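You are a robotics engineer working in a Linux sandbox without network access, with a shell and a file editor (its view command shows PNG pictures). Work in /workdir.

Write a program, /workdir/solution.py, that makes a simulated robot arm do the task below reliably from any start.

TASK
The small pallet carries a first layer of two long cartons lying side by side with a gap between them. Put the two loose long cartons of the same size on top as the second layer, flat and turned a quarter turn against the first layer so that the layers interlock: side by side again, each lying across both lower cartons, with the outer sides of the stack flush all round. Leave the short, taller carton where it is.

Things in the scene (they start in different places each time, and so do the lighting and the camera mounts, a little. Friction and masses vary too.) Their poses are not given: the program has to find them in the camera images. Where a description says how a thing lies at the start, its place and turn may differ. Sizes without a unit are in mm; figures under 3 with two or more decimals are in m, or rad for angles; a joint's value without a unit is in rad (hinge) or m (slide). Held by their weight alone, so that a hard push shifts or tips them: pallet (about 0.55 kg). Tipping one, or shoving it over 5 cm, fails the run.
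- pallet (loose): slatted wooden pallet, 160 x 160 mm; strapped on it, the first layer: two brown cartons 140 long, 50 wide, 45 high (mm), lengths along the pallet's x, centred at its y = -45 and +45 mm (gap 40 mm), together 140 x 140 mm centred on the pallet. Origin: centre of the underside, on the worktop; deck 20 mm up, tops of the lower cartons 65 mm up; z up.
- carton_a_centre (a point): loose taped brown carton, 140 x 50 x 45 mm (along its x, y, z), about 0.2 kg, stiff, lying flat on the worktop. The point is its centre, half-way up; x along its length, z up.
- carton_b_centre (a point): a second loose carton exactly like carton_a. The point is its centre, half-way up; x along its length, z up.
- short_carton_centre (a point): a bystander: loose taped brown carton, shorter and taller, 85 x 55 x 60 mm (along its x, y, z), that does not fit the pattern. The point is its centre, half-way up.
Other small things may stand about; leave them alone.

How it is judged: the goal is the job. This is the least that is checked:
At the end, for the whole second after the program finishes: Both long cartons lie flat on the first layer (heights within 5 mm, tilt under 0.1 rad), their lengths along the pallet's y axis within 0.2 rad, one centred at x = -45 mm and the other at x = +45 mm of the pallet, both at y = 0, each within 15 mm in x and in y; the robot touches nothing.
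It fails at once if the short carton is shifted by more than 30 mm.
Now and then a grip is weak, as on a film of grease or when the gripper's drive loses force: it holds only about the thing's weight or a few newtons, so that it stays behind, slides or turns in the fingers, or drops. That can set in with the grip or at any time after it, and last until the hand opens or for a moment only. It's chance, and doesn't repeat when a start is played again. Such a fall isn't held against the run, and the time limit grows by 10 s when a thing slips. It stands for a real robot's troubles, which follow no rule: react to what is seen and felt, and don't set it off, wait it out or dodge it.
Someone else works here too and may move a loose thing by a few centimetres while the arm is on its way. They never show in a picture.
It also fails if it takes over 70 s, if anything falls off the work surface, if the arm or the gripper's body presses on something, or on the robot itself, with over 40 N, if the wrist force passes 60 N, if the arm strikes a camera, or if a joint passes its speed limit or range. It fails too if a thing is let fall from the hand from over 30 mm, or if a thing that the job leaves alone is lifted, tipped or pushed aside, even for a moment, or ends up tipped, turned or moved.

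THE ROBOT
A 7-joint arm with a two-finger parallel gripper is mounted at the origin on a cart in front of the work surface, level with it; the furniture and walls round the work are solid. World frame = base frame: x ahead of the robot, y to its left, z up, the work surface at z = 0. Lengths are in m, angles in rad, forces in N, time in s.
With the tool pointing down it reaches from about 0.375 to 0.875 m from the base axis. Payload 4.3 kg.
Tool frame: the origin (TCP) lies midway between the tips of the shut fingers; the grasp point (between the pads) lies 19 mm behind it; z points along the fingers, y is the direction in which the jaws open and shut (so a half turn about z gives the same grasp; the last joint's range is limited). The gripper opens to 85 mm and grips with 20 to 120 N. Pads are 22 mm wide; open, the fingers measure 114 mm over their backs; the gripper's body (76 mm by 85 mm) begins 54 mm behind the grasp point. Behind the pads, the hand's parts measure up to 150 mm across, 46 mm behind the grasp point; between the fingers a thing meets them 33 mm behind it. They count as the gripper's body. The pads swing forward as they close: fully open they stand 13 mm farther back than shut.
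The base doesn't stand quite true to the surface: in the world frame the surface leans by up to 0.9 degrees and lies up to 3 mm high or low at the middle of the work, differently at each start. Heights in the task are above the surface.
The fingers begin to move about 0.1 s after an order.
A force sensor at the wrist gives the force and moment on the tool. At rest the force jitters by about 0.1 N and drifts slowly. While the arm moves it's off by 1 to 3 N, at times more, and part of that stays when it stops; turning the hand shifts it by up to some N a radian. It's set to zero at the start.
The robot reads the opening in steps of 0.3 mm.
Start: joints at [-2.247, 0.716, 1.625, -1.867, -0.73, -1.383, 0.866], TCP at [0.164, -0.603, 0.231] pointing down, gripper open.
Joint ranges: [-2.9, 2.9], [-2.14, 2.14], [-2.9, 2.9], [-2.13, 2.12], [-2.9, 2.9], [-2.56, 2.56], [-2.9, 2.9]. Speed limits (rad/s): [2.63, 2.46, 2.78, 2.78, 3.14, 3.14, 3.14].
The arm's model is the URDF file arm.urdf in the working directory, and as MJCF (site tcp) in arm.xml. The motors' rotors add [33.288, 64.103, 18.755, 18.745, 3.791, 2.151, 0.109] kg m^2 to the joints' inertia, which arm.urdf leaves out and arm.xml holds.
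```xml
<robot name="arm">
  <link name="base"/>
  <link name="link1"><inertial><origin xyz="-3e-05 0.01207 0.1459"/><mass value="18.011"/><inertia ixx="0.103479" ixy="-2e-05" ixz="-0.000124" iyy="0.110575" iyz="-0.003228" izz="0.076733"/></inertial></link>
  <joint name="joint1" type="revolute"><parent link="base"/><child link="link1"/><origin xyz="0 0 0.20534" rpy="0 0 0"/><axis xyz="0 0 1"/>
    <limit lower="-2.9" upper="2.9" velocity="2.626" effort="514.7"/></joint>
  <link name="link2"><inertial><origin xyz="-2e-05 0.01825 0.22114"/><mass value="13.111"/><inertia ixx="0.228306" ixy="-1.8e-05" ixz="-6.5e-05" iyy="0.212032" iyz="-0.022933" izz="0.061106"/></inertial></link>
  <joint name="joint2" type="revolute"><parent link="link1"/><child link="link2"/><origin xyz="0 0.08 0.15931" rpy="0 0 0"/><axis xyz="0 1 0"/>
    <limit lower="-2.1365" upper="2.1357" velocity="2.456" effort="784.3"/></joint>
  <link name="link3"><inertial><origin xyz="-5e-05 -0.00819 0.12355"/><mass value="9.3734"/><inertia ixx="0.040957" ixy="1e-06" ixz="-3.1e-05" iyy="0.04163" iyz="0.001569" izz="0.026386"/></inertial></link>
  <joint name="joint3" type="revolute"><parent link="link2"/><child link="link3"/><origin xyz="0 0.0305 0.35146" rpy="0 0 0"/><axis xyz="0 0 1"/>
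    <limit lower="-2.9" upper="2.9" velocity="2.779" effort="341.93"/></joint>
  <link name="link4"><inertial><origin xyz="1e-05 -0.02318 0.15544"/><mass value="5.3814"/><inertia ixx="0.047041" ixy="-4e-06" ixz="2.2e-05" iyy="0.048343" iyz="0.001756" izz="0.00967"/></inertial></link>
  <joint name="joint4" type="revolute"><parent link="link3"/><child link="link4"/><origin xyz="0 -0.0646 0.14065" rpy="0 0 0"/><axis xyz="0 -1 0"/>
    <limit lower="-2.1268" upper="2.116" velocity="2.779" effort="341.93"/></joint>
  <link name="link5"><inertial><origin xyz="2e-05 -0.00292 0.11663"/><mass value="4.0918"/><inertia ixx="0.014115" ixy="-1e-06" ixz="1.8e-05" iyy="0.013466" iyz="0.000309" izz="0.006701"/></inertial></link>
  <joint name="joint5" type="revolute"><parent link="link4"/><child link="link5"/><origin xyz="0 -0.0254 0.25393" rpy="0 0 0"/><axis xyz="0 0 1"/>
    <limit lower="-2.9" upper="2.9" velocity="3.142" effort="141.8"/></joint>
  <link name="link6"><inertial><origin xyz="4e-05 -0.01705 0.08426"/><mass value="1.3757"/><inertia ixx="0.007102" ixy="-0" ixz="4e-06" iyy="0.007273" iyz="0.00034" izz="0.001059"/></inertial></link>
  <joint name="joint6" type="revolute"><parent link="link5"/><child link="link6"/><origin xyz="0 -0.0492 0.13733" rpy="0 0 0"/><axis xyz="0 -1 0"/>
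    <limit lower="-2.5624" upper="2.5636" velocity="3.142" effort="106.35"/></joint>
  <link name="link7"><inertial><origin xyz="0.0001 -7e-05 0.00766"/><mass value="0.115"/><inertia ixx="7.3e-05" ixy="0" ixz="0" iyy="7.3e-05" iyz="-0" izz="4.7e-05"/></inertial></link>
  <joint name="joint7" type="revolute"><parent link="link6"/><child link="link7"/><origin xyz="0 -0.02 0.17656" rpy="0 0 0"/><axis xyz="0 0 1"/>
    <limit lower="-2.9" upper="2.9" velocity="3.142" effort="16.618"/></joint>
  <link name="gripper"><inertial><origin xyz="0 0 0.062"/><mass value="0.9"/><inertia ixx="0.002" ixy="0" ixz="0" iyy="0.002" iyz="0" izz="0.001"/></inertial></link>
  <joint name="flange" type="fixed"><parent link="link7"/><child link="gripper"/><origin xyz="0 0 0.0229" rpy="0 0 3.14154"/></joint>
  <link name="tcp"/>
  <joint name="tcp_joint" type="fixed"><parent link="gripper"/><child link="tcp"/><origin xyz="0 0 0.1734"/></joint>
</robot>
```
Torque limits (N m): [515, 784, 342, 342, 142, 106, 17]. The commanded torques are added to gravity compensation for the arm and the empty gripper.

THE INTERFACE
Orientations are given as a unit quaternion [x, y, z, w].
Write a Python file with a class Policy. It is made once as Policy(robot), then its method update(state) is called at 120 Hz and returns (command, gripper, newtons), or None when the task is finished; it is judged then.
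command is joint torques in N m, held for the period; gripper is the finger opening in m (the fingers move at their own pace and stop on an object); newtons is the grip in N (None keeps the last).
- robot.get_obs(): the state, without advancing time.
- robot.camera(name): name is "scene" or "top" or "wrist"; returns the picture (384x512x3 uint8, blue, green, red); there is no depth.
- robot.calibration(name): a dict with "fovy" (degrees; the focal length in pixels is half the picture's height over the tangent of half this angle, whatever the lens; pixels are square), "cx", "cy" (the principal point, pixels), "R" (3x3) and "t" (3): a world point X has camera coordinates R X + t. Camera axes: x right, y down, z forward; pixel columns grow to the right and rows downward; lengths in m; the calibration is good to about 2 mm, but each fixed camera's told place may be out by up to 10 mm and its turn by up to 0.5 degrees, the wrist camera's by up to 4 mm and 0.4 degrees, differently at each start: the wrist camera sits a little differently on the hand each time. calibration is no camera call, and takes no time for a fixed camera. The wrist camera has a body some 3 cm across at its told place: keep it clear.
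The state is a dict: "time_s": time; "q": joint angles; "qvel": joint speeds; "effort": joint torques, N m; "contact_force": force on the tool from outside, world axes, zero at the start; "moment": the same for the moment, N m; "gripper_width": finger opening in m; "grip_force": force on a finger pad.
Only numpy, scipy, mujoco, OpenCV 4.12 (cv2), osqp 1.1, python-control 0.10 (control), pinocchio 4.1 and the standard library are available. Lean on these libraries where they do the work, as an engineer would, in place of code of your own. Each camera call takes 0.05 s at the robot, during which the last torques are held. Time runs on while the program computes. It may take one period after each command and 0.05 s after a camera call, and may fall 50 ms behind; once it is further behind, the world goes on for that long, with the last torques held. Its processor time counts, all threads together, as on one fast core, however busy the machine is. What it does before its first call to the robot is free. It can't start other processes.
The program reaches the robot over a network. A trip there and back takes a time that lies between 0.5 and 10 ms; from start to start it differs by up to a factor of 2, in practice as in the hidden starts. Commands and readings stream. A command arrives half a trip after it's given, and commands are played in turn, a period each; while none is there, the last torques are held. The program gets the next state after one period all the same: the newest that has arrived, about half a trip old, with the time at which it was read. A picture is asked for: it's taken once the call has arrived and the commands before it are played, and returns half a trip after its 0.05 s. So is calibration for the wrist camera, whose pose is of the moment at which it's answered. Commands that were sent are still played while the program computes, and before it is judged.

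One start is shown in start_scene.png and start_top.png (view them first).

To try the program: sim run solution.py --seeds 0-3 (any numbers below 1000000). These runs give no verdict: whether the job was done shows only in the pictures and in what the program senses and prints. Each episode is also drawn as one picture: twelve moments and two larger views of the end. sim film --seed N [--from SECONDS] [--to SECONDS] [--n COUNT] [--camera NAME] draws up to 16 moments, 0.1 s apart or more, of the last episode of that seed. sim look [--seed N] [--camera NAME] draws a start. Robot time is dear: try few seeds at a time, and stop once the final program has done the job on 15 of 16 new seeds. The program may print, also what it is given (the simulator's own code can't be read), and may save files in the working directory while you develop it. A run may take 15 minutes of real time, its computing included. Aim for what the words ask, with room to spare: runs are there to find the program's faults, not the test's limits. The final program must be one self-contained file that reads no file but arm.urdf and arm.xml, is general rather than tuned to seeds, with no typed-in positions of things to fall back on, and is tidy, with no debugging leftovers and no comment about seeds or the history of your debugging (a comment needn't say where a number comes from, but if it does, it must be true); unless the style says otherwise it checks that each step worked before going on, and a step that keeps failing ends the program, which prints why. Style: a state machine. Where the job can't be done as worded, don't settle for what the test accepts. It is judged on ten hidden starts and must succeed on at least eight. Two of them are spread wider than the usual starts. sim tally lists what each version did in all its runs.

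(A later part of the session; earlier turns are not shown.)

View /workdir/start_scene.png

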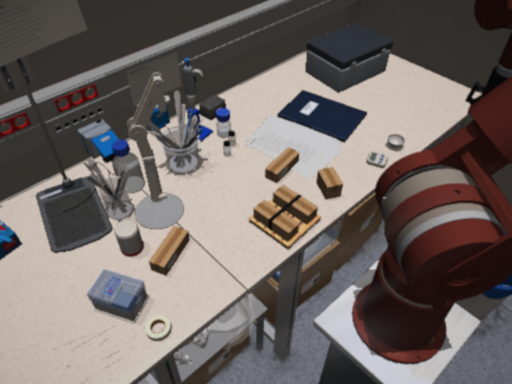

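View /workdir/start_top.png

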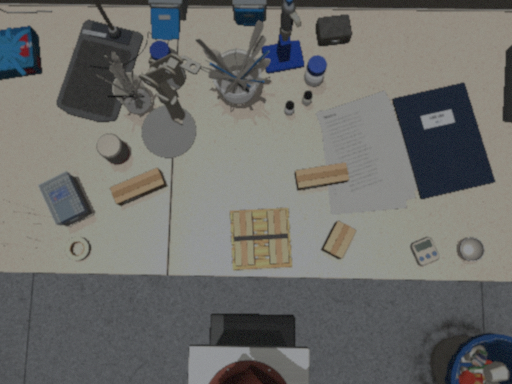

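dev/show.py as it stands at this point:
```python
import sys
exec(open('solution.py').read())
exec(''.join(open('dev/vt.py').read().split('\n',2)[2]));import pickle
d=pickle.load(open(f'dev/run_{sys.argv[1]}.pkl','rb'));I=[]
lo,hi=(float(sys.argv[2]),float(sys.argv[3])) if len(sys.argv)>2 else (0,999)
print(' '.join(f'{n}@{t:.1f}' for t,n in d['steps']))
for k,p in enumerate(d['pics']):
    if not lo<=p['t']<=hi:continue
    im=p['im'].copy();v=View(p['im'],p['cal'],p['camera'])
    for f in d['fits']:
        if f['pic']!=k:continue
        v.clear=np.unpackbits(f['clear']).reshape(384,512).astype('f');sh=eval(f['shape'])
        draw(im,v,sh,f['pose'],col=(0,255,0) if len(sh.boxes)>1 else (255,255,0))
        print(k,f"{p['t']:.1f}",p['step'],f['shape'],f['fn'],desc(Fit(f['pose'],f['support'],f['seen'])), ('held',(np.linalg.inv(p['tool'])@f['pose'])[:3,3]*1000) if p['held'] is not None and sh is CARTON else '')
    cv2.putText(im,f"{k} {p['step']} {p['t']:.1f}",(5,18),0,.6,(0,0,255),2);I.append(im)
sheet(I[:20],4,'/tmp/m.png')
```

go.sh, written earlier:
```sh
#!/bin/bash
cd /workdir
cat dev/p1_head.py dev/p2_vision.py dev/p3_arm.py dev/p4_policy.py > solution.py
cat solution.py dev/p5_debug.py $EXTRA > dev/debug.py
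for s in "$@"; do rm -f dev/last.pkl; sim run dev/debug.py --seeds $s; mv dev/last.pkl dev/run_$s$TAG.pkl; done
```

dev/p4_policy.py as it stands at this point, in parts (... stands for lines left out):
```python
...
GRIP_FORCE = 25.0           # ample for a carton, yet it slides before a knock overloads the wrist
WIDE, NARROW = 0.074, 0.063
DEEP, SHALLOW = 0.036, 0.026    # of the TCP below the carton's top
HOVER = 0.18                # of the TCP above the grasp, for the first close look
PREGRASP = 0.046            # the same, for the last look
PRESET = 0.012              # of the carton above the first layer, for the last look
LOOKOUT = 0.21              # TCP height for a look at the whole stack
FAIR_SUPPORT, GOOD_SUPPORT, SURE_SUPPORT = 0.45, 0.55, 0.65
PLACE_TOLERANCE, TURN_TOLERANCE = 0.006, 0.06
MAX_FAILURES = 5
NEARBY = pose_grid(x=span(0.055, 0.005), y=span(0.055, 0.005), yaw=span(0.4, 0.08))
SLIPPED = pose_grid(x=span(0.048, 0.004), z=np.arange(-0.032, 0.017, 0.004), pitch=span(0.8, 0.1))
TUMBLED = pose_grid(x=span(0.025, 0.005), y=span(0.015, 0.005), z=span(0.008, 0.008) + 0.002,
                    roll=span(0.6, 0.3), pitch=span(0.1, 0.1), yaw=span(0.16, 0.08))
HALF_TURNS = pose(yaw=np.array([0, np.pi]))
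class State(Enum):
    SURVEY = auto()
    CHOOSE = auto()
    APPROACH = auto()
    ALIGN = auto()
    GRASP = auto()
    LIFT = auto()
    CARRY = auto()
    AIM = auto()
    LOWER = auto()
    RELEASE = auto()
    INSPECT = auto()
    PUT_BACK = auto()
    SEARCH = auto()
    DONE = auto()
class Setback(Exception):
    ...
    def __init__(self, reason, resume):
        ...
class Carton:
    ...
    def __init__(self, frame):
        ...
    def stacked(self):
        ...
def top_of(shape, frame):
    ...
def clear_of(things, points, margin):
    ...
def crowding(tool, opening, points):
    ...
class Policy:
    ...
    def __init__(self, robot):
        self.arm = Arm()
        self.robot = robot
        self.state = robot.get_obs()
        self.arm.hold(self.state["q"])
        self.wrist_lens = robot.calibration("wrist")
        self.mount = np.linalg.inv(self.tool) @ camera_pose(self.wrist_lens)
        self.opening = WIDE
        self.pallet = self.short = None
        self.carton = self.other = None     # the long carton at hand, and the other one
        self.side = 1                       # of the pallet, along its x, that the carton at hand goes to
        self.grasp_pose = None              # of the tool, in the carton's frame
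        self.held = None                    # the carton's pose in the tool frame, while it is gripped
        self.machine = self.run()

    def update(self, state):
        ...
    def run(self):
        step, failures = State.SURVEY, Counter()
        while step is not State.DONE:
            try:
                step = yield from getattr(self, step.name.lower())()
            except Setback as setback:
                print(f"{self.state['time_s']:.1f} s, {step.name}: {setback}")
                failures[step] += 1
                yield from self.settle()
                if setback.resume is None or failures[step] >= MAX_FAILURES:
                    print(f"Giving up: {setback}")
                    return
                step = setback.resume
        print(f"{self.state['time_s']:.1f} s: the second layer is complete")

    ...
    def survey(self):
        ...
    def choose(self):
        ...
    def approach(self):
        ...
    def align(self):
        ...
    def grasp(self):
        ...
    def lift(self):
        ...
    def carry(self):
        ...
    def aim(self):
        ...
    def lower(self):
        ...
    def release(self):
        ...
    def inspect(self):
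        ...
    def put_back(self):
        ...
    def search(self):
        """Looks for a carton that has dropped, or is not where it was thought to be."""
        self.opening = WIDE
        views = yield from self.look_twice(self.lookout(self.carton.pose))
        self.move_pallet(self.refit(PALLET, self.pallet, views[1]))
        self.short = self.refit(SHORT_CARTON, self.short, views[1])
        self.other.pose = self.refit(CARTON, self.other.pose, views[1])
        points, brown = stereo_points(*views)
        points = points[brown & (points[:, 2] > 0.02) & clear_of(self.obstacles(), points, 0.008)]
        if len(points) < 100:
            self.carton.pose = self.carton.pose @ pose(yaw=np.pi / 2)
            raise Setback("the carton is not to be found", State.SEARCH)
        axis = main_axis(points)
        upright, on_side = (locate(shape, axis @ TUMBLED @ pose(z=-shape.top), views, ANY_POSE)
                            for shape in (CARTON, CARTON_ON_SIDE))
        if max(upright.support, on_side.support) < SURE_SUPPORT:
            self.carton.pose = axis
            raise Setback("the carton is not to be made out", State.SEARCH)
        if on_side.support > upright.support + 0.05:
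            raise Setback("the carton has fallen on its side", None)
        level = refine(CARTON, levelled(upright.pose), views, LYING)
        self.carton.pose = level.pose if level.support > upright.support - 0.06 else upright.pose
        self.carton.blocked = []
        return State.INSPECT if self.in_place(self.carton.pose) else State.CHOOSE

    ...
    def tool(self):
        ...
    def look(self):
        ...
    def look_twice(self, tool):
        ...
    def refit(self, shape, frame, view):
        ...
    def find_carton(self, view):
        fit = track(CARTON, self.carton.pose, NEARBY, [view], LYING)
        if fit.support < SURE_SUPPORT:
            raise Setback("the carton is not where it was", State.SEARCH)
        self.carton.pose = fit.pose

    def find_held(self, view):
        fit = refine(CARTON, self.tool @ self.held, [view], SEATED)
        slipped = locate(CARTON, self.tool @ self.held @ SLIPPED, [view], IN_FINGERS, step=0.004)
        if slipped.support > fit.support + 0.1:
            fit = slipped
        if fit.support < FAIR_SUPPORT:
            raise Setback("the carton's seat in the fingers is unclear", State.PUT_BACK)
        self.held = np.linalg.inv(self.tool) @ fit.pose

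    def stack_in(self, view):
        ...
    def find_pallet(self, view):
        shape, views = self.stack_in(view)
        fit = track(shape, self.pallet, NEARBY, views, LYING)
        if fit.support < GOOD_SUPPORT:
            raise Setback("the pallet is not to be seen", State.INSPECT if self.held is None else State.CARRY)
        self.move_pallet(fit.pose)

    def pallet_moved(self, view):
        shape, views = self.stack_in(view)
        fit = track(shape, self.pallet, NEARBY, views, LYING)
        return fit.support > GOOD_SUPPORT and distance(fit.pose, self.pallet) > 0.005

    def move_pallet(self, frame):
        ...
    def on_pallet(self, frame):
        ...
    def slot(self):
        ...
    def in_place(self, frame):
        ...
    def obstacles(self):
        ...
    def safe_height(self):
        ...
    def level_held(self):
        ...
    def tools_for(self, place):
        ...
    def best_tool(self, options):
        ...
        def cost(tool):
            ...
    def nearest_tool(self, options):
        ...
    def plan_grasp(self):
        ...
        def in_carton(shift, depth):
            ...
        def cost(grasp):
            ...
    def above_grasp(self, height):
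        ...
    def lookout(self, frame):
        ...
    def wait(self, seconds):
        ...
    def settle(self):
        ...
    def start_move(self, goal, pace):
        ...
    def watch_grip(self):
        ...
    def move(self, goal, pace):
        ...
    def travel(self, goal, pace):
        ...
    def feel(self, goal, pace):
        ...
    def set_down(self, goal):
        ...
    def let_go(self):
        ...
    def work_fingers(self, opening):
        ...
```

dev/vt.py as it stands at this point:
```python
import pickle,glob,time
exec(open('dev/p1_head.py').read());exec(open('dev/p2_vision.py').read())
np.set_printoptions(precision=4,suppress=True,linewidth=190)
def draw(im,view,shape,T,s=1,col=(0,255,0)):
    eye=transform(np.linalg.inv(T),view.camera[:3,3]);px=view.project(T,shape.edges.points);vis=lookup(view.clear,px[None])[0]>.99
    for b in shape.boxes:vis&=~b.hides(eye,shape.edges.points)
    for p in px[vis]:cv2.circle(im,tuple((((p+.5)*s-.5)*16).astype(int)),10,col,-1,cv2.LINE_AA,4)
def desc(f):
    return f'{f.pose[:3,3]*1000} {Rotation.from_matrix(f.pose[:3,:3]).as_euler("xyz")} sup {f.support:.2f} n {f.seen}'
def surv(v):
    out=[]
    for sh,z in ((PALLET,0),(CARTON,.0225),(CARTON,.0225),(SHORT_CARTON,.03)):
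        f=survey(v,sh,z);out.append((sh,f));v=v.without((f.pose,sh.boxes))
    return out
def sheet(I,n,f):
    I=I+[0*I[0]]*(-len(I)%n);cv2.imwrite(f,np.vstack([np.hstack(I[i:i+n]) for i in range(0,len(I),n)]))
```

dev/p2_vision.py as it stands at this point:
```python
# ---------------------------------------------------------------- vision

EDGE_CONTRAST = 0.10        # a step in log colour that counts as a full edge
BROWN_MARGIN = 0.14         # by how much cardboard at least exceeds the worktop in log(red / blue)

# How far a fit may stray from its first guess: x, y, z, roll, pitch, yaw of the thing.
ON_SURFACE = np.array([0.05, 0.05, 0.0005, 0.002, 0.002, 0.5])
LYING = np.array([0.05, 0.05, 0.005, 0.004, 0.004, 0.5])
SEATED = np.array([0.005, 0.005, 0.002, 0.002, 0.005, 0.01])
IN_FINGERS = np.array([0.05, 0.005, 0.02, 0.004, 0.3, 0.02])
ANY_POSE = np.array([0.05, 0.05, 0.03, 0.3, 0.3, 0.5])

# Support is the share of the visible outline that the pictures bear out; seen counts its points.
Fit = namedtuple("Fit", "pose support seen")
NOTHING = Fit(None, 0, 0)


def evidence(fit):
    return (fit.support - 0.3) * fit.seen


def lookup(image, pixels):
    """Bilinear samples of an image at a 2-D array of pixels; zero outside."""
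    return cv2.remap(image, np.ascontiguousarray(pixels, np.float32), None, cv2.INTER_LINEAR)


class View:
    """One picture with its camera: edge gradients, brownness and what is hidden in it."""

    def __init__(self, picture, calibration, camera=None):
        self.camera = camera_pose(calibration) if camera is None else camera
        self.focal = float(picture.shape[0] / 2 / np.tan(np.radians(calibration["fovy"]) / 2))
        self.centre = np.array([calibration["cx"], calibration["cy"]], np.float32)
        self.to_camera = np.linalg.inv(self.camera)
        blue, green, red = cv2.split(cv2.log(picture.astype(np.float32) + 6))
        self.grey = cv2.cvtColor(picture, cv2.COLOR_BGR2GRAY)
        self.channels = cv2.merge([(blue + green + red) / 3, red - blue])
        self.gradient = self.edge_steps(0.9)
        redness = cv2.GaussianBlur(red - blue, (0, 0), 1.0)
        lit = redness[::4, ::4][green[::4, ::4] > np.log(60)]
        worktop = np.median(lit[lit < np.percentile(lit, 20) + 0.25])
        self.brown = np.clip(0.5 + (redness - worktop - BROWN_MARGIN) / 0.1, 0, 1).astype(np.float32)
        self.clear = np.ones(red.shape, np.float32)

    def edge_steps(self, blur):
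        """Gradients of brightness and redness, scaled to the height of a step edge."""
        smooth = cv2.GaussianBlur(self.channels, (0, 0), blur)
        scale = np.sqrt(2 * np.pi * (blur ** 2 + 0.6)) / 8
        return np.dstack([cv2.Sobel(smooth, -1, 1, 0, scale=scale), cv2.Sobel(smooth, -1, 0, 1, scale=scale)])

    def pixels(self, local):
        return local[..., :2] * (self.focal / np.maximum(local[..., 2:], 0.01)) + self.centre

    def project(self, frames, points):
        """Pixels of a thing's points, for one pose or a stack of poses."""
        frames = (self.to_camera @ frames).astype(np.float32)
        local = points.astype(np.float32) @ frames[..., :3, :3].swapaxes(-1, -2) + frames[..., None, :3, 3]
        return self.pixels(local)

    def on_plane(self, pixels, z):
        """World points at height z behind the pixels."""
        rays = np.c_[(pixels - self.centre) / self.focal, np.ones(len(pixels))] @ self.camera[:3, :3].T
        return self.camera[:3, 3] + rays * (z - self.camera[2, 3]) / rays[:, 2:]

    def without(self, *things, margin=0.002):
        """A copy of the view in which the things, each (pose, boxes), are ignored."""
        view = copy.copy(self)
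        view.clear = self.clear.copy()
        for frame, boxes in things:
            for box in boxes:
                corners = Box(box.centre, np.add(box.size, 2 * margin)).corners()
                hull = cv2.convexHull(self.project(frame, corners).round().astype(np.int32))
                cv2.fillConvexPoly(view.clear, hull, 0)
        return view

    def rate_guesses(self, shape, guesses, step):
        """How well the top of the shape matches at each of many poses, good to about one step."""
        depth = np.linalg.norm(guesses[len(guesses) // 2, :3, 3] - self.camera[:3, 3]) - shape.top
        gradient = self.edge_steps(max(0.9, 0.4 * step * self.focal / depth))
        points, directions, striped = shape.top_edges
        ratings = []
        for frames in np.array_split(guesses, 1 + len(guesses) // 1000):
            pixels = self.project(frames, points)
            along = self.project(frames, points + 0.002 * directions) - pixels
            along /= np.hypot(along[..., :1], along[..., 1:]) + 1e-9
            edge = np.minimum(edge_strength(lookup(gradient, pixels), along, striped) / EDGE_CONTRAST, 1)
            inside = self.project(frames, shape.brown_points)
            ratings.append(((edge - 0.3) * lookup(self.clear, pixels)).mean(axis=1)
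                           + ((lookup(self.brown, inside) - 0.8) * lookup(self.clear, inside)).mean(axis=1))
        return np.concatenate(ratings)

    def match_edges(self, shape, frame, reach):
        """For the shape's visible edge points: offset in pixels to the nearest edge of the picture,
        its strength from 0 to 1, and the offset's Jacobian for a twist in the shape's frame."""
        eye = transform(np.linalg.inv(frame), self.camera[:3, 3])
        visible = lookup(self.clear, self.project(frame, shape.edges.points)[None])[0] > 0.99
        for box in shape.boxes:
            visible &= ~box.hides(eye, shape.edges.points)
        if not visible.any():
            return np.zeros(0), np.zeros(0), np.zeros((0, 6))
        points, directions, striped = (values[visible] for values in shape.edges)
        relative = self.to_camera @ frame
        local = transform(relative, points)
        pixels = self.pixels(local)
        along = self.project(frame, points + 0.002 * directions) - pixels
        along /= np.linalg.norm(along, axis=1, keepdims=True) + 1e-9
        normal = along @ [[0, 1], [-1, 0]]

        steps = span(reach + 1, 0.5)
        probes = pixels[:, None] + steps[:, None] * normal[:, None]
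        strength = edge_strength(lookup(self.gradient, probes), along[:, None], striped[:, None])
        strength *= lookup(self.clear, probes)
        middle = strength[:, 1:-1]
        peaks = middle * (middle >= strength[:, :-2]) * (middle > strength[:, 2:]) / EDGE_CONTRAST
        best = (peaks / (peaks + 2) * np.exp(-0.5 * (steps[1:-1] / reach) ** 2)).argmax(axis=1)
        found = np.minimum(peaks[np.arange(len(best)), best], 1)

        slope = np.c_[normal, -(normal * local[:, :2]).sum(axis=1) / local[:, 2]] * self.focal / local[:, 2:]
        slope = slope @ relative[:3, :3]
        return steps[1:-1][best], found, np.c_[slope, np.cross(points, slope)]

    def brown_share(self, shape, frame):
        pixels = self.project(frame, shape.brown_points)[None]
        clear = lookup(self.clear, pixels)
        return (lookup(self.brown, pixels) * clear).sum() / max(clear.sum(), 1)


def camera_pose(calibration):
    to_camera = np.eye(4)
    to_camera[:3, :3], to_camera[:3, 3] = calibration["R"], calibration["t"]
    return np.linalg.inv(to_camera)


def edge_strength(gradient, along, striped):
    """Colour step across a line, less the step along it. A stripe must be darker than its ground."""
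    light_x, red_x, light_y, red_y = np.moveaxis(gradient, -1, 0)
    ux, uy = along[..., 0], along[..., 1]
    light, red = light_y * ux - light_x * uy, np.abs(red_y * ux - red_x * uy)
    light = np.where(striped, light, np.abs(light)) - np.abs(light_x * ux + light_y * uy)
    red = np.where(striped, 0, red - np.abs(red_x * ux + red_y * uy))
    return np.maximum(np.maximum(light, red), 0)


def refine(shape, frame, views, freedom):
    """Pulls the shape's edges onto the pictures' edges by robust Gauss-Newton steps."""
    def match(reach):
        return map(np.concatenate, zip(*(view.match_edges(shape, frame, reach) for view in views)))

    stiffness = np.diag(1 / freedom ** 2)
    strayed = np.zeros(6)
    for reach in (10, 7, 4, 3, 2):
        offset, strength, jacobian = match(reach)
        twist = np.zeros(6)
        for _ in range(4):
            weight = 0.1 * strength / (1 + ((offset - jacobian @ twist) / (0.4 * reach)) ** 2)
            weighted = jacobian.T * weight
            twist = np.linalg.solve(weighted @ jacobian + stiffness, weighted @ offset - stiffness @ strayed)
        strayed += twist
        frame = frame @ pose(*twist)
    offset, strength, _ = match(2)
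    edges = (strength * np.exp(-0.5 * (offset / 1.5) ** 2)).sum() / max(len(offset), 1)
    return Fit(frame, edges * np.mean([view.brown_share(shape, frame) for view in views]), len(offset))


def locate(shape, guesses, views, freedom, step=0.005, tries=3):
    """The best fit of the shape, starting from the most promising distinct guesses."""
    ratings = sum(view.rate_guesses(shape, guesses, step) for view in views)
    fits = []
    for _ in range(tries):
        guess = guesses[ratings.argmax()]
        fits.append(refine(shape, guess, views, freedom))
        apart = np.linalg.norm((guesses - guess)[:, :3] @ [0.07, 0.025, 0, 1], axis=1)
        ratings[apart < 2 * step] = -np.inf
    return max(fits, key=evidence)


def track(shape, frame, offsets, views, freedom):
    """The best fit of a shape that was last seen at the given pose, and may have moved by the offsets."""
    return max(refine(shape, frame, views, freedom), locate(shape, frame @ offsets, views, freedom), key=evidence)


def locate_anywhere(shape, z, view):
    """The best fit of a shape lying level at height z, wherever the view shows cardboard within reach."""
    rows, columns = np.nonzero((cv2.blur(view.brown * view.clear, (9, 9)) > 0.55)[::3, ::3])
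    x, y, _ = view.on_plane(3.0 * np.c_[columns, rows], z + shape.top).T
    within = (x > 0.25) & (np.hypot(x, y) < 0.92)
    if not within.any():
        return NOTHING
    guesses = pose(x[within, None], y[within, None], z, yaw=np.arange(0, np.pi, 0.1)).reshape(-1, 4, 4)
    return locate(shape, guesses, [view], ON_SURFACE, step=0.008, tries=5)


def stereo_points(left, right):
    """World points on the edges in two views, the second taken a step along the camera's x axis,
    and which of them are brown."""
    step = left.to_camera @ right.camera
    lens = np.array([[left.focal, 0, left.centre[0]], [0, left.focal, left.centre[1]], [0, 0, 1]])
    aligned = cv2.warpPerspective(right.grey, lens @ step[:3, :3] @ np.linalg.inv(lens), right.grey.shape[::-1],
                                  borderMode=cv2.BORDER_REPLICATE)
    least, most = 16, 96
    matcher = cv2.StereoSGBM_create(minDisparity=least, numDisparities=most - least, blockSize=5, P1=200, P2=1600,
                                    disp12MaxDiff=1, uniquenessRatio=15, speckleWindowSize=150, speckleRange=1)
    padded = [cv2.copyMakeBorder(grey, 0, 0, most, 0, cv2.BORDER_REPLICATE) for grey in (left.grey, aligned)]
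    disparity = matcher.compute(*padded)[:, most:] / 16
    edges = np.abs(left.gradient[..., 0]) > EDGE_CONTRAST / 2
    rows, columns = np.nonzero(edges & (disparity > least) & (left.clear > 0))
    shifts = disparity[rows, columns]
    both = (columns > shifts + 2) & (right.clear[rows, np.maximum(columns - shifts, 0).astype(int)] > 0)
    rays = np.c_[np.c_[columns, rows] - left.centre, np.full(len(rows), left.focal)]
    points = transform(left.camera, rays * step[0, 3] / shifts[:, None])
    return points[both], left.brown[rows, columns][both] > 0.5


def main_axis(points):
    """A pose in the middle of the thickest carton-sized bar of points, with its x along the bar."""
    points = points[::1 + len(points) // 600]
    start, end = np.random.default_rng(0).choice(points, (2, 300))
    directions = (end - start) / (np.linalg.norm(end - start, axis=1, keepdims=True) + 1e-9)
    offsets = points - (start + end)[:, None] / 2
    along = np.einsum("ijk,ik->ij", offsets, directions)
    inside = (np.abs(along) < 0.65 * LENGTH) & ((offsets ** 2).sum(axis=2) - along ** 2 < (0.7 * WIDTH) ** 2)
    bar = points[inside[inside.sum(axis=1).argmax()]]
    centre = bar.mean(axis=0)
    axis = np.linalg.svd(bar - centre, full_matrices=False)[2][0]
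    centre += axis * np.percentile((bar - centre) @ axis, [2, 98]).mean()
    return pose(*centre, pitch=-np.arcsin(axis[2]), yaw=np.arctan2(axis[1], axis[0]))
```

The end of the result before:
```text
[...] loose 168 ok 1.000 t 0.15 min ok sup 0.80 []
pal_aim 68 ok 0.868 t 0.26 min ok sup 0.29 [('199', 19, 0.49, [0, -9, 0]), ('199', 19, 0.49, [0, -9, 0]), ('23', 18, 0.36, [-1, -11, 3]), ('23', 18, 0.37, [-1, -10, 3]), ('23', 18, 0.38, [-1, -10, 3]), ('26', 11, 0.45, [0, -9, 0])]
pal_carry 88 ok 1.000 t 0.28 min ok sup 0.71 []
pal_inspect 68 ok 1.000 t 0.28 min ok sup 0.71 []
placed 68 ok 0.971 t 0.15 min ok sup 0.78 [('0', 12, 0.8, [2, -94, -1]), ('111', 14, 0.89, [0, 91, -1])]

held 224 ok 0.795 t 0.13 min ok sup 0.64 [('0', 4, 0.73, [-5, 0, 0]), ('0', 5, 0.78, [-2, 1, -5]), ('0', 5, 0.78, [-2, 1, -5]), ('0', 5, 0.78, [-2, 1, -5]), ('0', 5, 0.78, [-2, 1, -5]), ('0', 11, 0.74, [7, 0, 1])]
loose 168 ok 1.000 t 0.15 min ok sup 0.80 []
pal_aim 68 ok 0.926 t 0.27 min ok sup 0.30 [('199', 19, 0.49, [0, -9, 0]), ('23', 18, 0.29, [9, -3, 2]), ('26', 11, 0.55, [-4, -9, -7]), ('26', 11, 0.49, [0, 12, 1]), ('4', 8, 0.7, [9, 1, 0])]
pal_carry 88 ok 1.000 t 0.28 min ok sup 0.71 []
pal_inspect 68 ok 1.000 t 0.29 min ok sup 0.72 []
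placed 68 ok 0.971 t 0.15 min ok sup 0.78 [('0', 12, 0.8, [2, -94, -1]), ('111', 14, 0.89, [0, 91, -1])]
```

```bash
cd /workdir; python - <<'E'
s=open('dev/p4_policy.py').read()
s=s.replace("IN_FINGERS, step=0.004)","IN_FINGERS, step=0.004, tries=8)")
s=s.replace('''        if fit.support < SURE_SUPPORT:
            raise Setback("the carton is not where''','''        if fit.support < SURE_SUPPORT or np.linalg.norm((fit.pose - self.other.pose)[:3, 3]) < 0.03:
            raise Setback("the carton is not where''')
s=s.replace('''        shape, views = self.stack_in(view)
        fit = track(shape, self.pallet, NEARBY, views, LYING)
        return fit.support > GOOD_SUPPORT and distance(fit.pose, self.pallet) > 0.005
''','''        """Whether a close view shows the pallet elsewhere. The load hides much of it from there, so
        after two setbacks the better view from the carrying height has the last word."""
        if self.failures[State.AIM] >= 2:
            return False
        shape, views = self.stack_in(view)
        fit = track(shape, self.pallet, NEARBY, views, LYING)
        return fit.support > GOOD_SUPPORT and distance(fit.pose, self.pallet) > 0.005
''')
s=s.replace("step, failures = State.SURVEY, Counter()","step = State.SURVEY").replace(" failures[step]"," self.failures[step]").replace("        self.machine = self.run()","        self.failures = Counter()           # by state\n        self.machine = self.run()")
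s=s.replace('''for shape in (CARTON, CARTON_ON_SIDE))''','''for shape in (CARTON, CARTON_ON_SIDE))''').replace("views, ANY_POSE)","views, ANY_POSE, tries=6)")
open('dev/p4_policy.py','w').write(s)
s=open('dev/p2_vision.py').read()
s=s.replace("tries=3","tries=5").replace(", step=0.008, tries=5)",", step=0.008)")
open('dev/p2_vision.py','w').write(s)
E
cat > dev/mk_inject.sh <<'E'
# usage: nth dx dy dyaw : the nth carton is let go 6 mm above the first layer, off its slot by dx (outwards), dy
cat > dev/x_drop.py <<X
_n=[0]
def _aim(self):
    _n[0]+=1
    if _n[0]!=$1: return (yield from _Base.aim(self))
    place=self.pallet@pose(x=self.side*(SLOT_OFFSET+$2),y=$3,z=LAYER_TOP+HEIGHT/2+${5:-0.006},yaw=np.pi/2+$4)
    yield from self.travel(self.nearest_tool(self.tools_for(place)),LADEN)
    self.opening=.085
    yield from self.wait(.6)
    self.carton.pose,self.held=self.tool@self.held,None
    raise Setback('TEST: let go',State.SEARCH)
Policy.aim=_aim
X
E
sh dev/mk_inject.sh 1 0.0 0.085 0.15;  EXTRA=dev/x_drop.py TAG=a dev/go.sh 2; python dev/show.py 2a 9 35; cp /tmp/m.png /tmp/m2.png; sh dev/mk_inject.sh 1 0.036 0.0 0.1;  EXTRA=dev/x_drop.py TAG=b dev/go.sh 3; python dev/show.py 3b 9 35
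```

View /tmp/m2.png

View /tmp/m.png

```text
seed 2: ran (44.0 s, 1.71 s of it while the program computed)
  peaks (forces smoothed over 0.04 s; joint_speed as a share of its limit): {'wrist_N': 19.35, 'joint_speed': 0.64}; upsets: ['carton_a was moved 19 mm at 3.5 s']
  printed:
    11.9 s, AIM: TEST: let go
    42.7 s: the second layer is complete
    final [46.045  0.237 83.4  ] -0.006
    final [-45.289  -1.033  84.324] -0.004
seed 2 drawn, picture: /workdir/pics/film_19_2.png
1 run
survey@0.0 choose@0.0 approach@0.5 align@2.6 grasp@4.0 lift@7.3 carry@8.1 aim@9.9 search@11.9 choose@13.6 approach@14.0 align@15.1 grasp@17.2 lift@20.3 carry@21.0 aim@23.4 lower@24.8 release@26.5 inspect@27.5 choose@28.6 approach@28.8 align@30.5 grasp@31.8 lift@35.1 carry@36.0 aim@37.8 lower@38.6 release@40.5 inspect@41.5 choose@42.5
5 9.9 carry CARTON refine [592.821   53.5497 123.1867] [ 0.0007 -0.0079  0.9185] sup 0.87 n 98 ('held', array([ -0.026 ,   1.714 , -11.3971]))
5 9.9 carry CARTON locate [592.809   53.548  123.1133] [ 0.0008 -0.0066  0.9185] sup 0.87 n 98 ('held', array([ -0.0174,   1.7226, -11.3238]))
5 9.9 carry PALLET track [621.4392  25.9825  -0.9469] [-0.0018 -0.0005  2.4892] sup 0.77 n 261 
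7 13.6 search PALLET track [620.7838  26.6346  -1.1007] [-0.0032 -0.001   2.4903] sup 0.65 n 405 
7 13.6 search CARTON locate [513.3318 -42.4764  53.5465] [-0.1831 -0.5583  1.2492] sup 0.88 n 401 
7 13.6 search CARTON_ON_SIDE locate [514.552  -43.0386  64.1868] [-0.154  -0.325   1.2182] sup 0.68 n 253 
7 13.6 search CARTON refine [509.5149 -41.7192  54.4102] [ 0.     -0.0001  1.2451] sup 0.52 n 246 
9 15.1 approach CARTON track [512.9427 -42.2404  53.3967] [-0.1829 -0.5582  1.2486] sup 0.91 n 199 
10 17.2 align CARTON track [513.9046 -41.272   55.7101] [-0.1845 -0.5578  1.252 ] sup 0.84 n 152 
11 21.0 lift CARTON refine [511.9998 -40.7264 119.8825] [-0.1865 -0.5579  1.2564] sup 0.87 n 99 ('held', array([  0.2253,   1.7281, -13.4621]))
11 21.0 lift CARTON locate [511.9153 -40.8884 120.2308] [-0.1883 -0.5637  1.258 ] sup 0.88 n 98 ('held', array([  0.194 ,   1.6854, -13.8519]))
12 23.4 carry CARTON refine [657.4467  -2.261  122.9072] [-0.0009  0.0016 -2.2222] sup 0.84 n 98 ('held', array([  0.1609,   1.5966, -13.7254]))
12 23.4 carry CARTON locate [657.4298  -2.2403 123.2901] [-0.0004 -0.0022 -2.2217] sup 0.85 n 98 ('held', array([  0.1681,   1.5702, -14.1083]))
12 23.4 carry PALLET track [619.4823  19.3037  -1.7574] [-0.0029 -0.0008  2.4881] sup 0.81 n 242 
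13 24.8 aim CARTON refine [583.6433  46.2163  97.6067] [-0.0006  0.0002 -2.2219] sup 0.86 n 98 ('held', array([  0.1174,   1.635 , -13.6104]))
13 24.8 aim CARTON locate [584.6106  46.999   95.8393] [-0.0007  0.0409 -2.2151] sup 0.79 n 100 ('held', array([  1.3226,   1.926 , -11.84  ]))
13 24.8 aim PALLET track [619.7579  19.2868  -0.5511] [-0.0039 -0.002   2.4846] sup 0.80 n 187 
14 28.6 inspect PALLET track [619.9084  18.992   -0.8489] [-0.0036 -0.0012  2.4856] sup 0.84 n 358 
14 28.6 inspect CARTON track [582.8613  46.8639  83.1909] [-0.0011  0.0008 -2.2312] sup 0.87 n 183 
16 30.5 approach CARTON track [ 540.1535 -227.0049   20.4238] [0.     0.0001 1.4755] sup 0.90 n 170 
17 31.8 align CARTON track [ 539.5954 -227.2992   17.7005] [-0.0001 -0.0003  1.473 ] sup 0.86 n 160 
seed 3: ran (23.12 s, 2.43 s of it while the program computed)
  peaks (forces smoothed over 0.04 s; joint_speed as a share of its limit): {'wrist_N': 29.17, 'joint_speed': 0.65}; upsets: ['carton_a was moved 25 mm at 1.4 s']
  printed:
    11.3 s, AIM: TEST: let go
    13.2 s, SEARCH: the carton is not to be made out
    15.0 s, SEARCH: the carton is not to be made out
    16.5 s, SEARCH: the carton is not to be made out
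    19.0 s, SEARCH: the carton is not to be made out
    21.3 s, SEARCH: the carton is not to be made out
    Giving up: the carton is not to be made out
    final [30.424 -7.896 68.675] 1.395
    final [  82.525 -352.767   25.076] 0.124
seed 3 drawn, picture: /workdir/pics/film_20_3.png
1 run
survey@0.0 choose@0.0 approach@0.5 align@2.6 grasp@3.9 lift@7.2 carry@8.0 aim@9.5 search@11.3 search@13.6 search@15.4 search@17.0 search@19.5
5 9.5 carry CARTON refine [399.9035  -9.5582 122.4931] [-0.0006 -0.0019  1.7064] sup 0.82 n 98 ('held', array([  0.0666,   1.4084, -12.1177]))
5 9.5 carry CARTON locate [399.8315  -9.5294 122.2863] [-0.0004 -0.006   1.7056] sup 0.83 n 98 ('held', array([  0.0284,   1.4761, -11.911 ]))
5 9.5 carry PALLET track [444.3408   4.9415  -2.1665] [ 0.0016 -0.0005  0.1359] sup 0.76 n 246 
7 13.2 search PALLET track [445.7308   5.6337  -2.8473] [ 0.002  -0.0026  0.1351] sup 0.82 n 532 
7 13.2 search CARTON locate [462.7757   7.1294  31.635 ] [ 0.6393 -0.0009 -1.4642] sup 0.23 n 373 
7 13.2 search CARTON_ON_SIDE locate [457.8687   5.8087  40.8034] [-0.098  -0.0336 -1.4452] sup 0.37 n 271 
9 15.0 search PALLET track [445.7741   5.6497  -3.3658] [ 0.0021 -0.0045  0.1337] sup 0.80 n 460 
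9 15.0 search CARTON locate [478.7288  -9.8622  25.9395] [ 0.0256 -1.2117 -1.4551] sup 0.38 n 410 
9 15.0 search CARTON_ON_SIDE locate [481.4501 -10.0488  14.0364] [ 0.2907 -1.1815 -1.699 ] sup 0.52 n 248 
11 16.5 search PALLET track [446.0679   5.5691  -3.5783] [ 0.0022 -0.0061  0.1355] sup 0.79 n 438 
11 16.5 search CARTON locate [445.8836  13.0287  54.7772] [-0.2031  0.0635 -0.4696] sup 0.20 n 359 
11 16.5 search CARTON_ON_SIDE locate [440.0086  29.0001  39.3112] [ 0.4643 -0.0854 -0.3842] sup 0.26 n 247 
13 19.0 search PALLET track [445.3177   5.0815  -2.6426] [ 0.0029 -0.0075  0.1349] sup 0.80 n 429 
13 19.0 search CARTON locate [447.4135  17.3524  52.0683] [ 0.2971  0.2285 -2.6114] sup 0.19 n 410 
13 19.0 search CARTON_ON_SIDE locate [446.4751  29.634   46.1696] [-0.1111  0.3256 -2.6619] sup 0.23 n 249 
15 21.3 search PALLET track [445.6043   4.3755  -2.3149] [ 0.0028 -0.0088  0.1341] sup 0.84 n 500 
15 21.3 search CARTON locate [453.3829   0.2628  71.3364] [ 0.0206  0.0463 -3.0104] sup 0.41 n 378 
15 21.3 search CARTON_ON_SIDE locate [452.9578  13.9136  41.3141] [-0.3738  0.0442 -3.0065] sup 0.50 n 265
```

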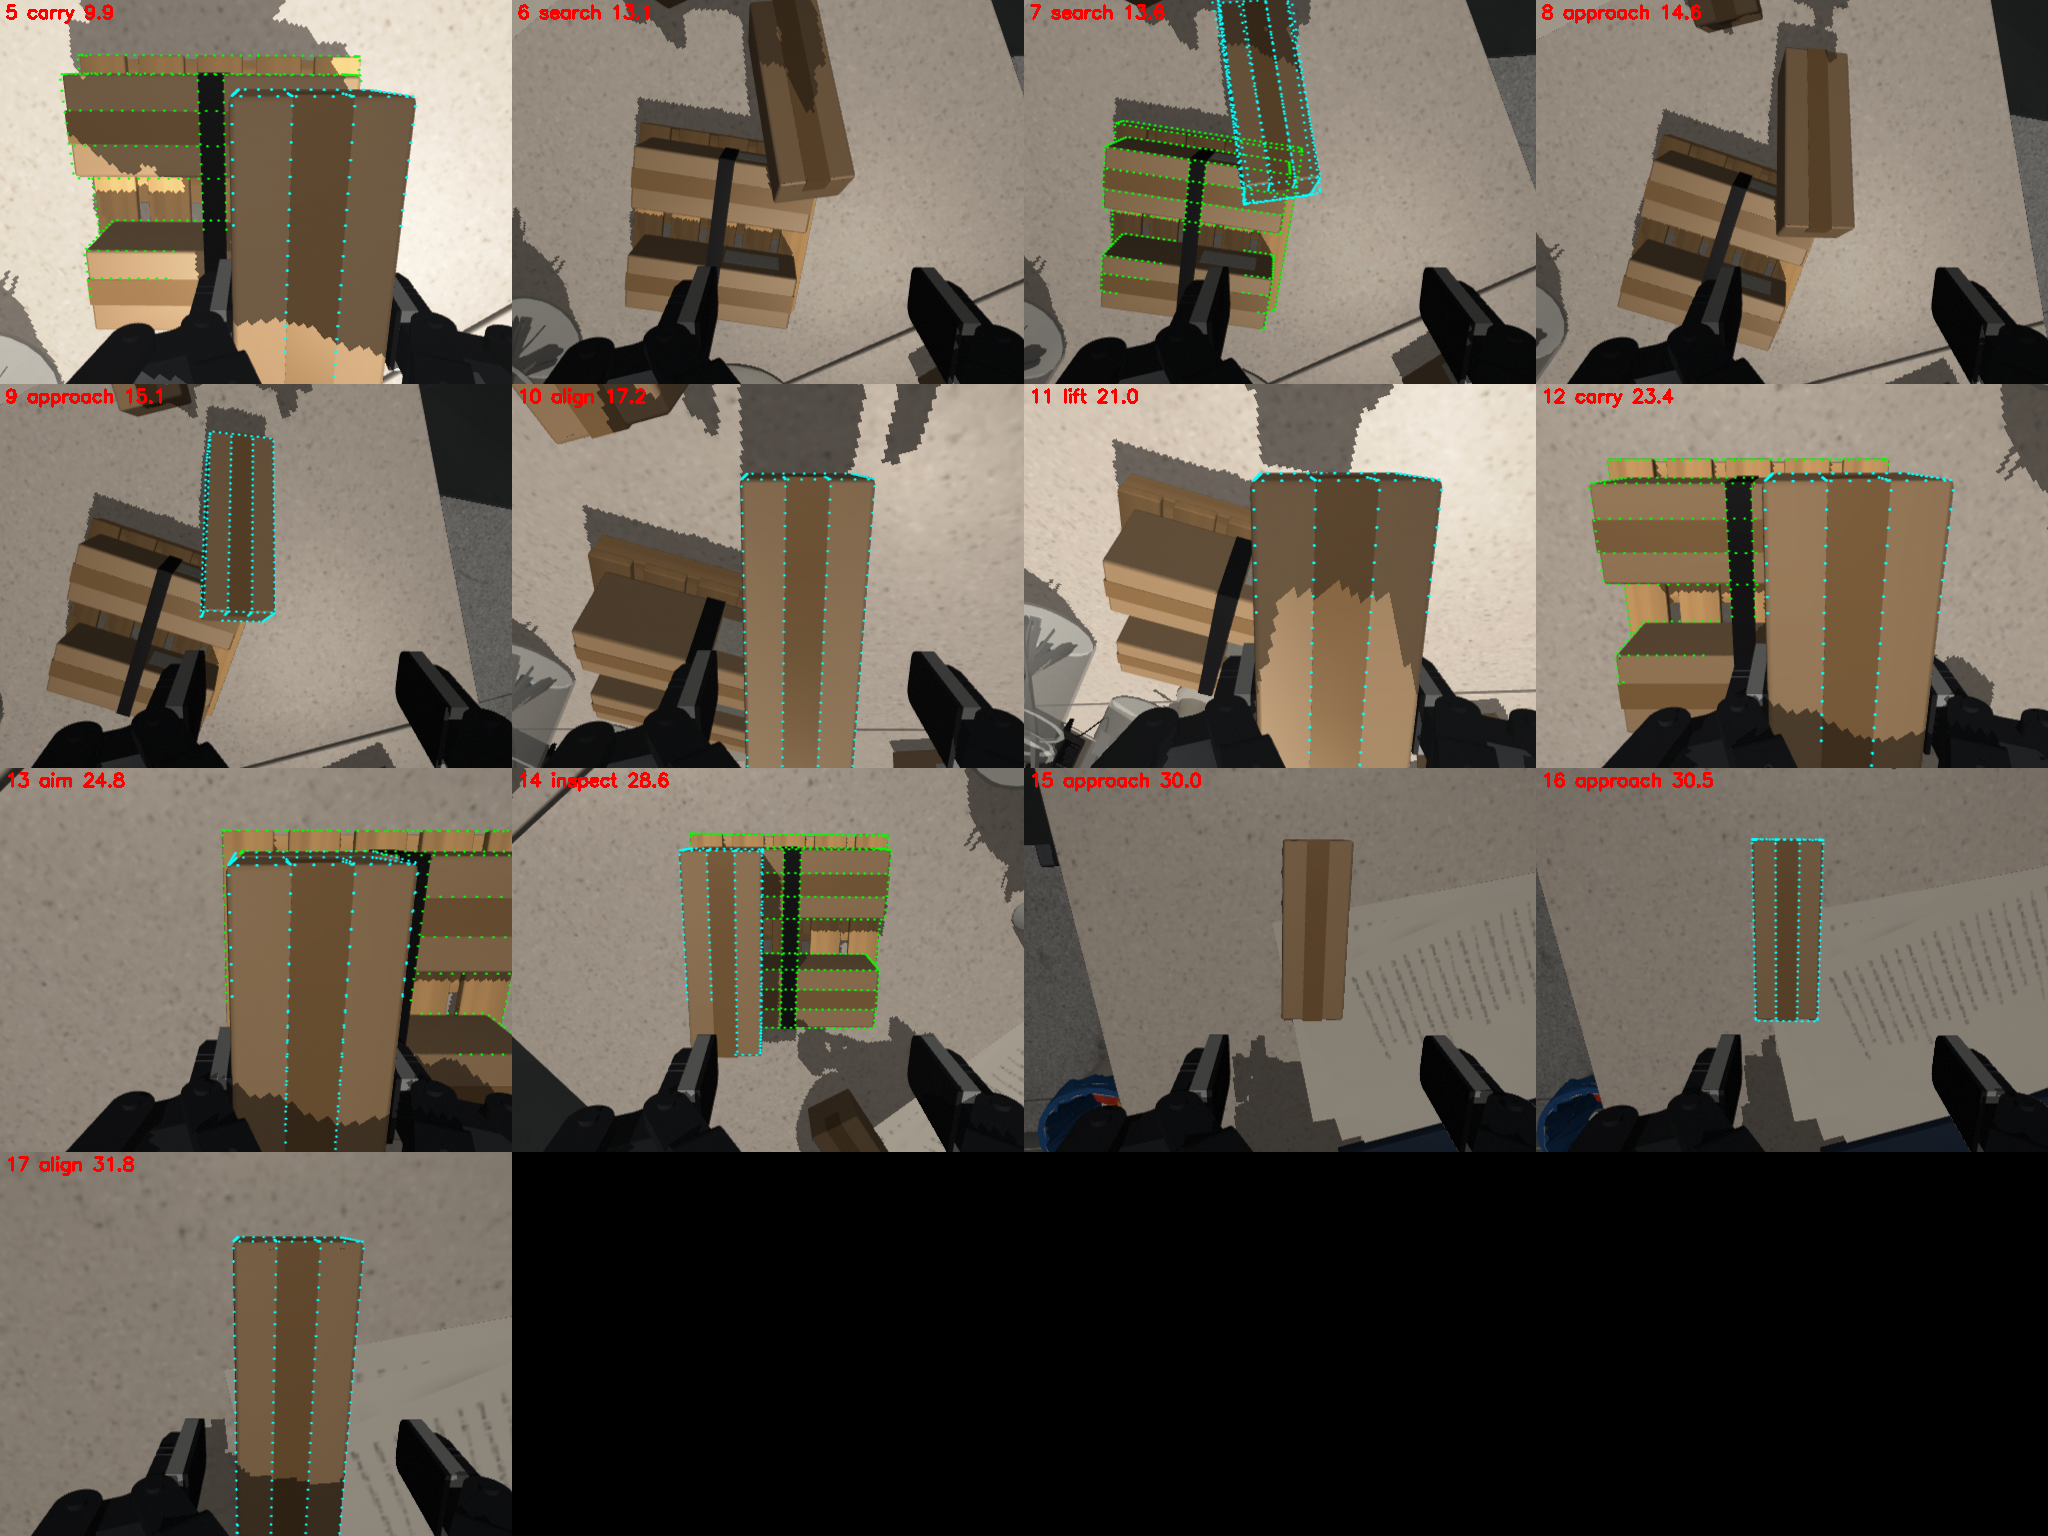

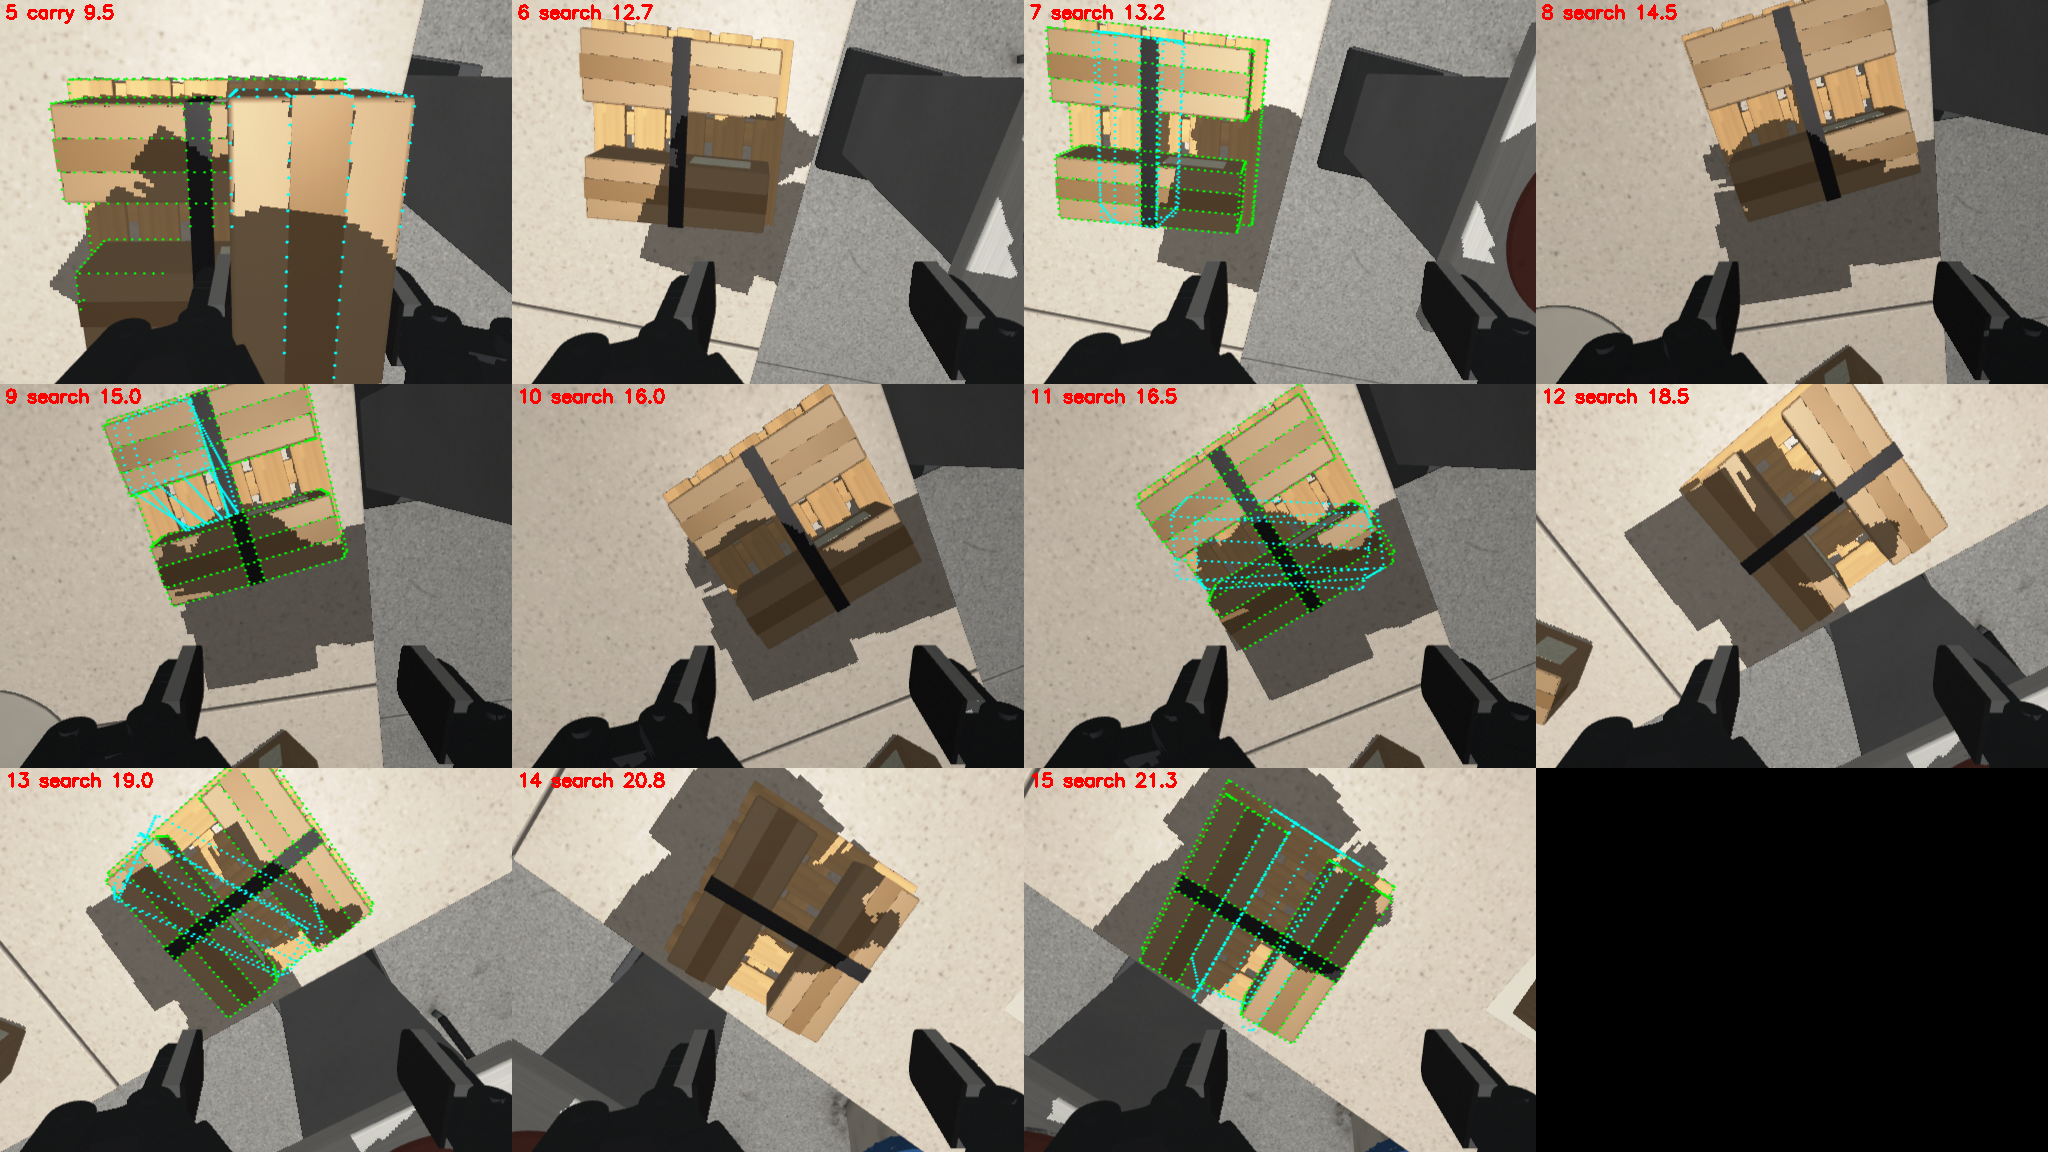

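```bash
cd /workdir; sh dev/mk_inject.sh 1 0.036 0.0 0.1;  EXTRA=dev/x_drop.py TAG=b dev/go.sh 2; python dev/show.py 2b 11 35
```

View /tmp/m.png

```text
seed 2: ran (15.22 s, 1.03 s of it while the program computed)
  peaks (forces smoothed over 0.04 s; joint_speed as a share of its limit): {'wrist_N': 25.78, 'joint_speed': 0.64}; upsets: ['carton_a was moved 19 mm at 3.5 s']
  printed:
    11.7 s, AIM: TEST: let go
    13.4 s, SEARCH: the carton has fallen on its side
    Giving up: the carton has fallen on its side
    final [81.06  -0.031 93.437] 0.102
    final [-71.636 244.381  24.932] 0.564
seed 2 drawn, picture: /workdir/pics/film_21_2.png
1 run
survey@0.0 choose@0.0 approach@0.5 align@2.6 grasp@4.0 lift@7.3 carry@8.2 aim@9.9 search@11.8
7 13.4 search PALLET track [621.2387  26.2094  -1.5486] [-0.003  -0.0022  2.4885] sup 0.84 n 529 
7 13.4 search SHORT_CARTON track [483.6098 307.9365  30.    ] [0.     0.     0.1809] sup 0.00 n 6 
7 13.4 search CARTON locate [530.713   90.4148  22.6895] [-0.3035  0.0521  1.0041] sup 0.48 n 410 
7 13.4 search CARTON_ON_SIDE locate [526.1035  93.538   24.9659] [0.0085 0.0342 0.9956] sup 0.86 n 273
```

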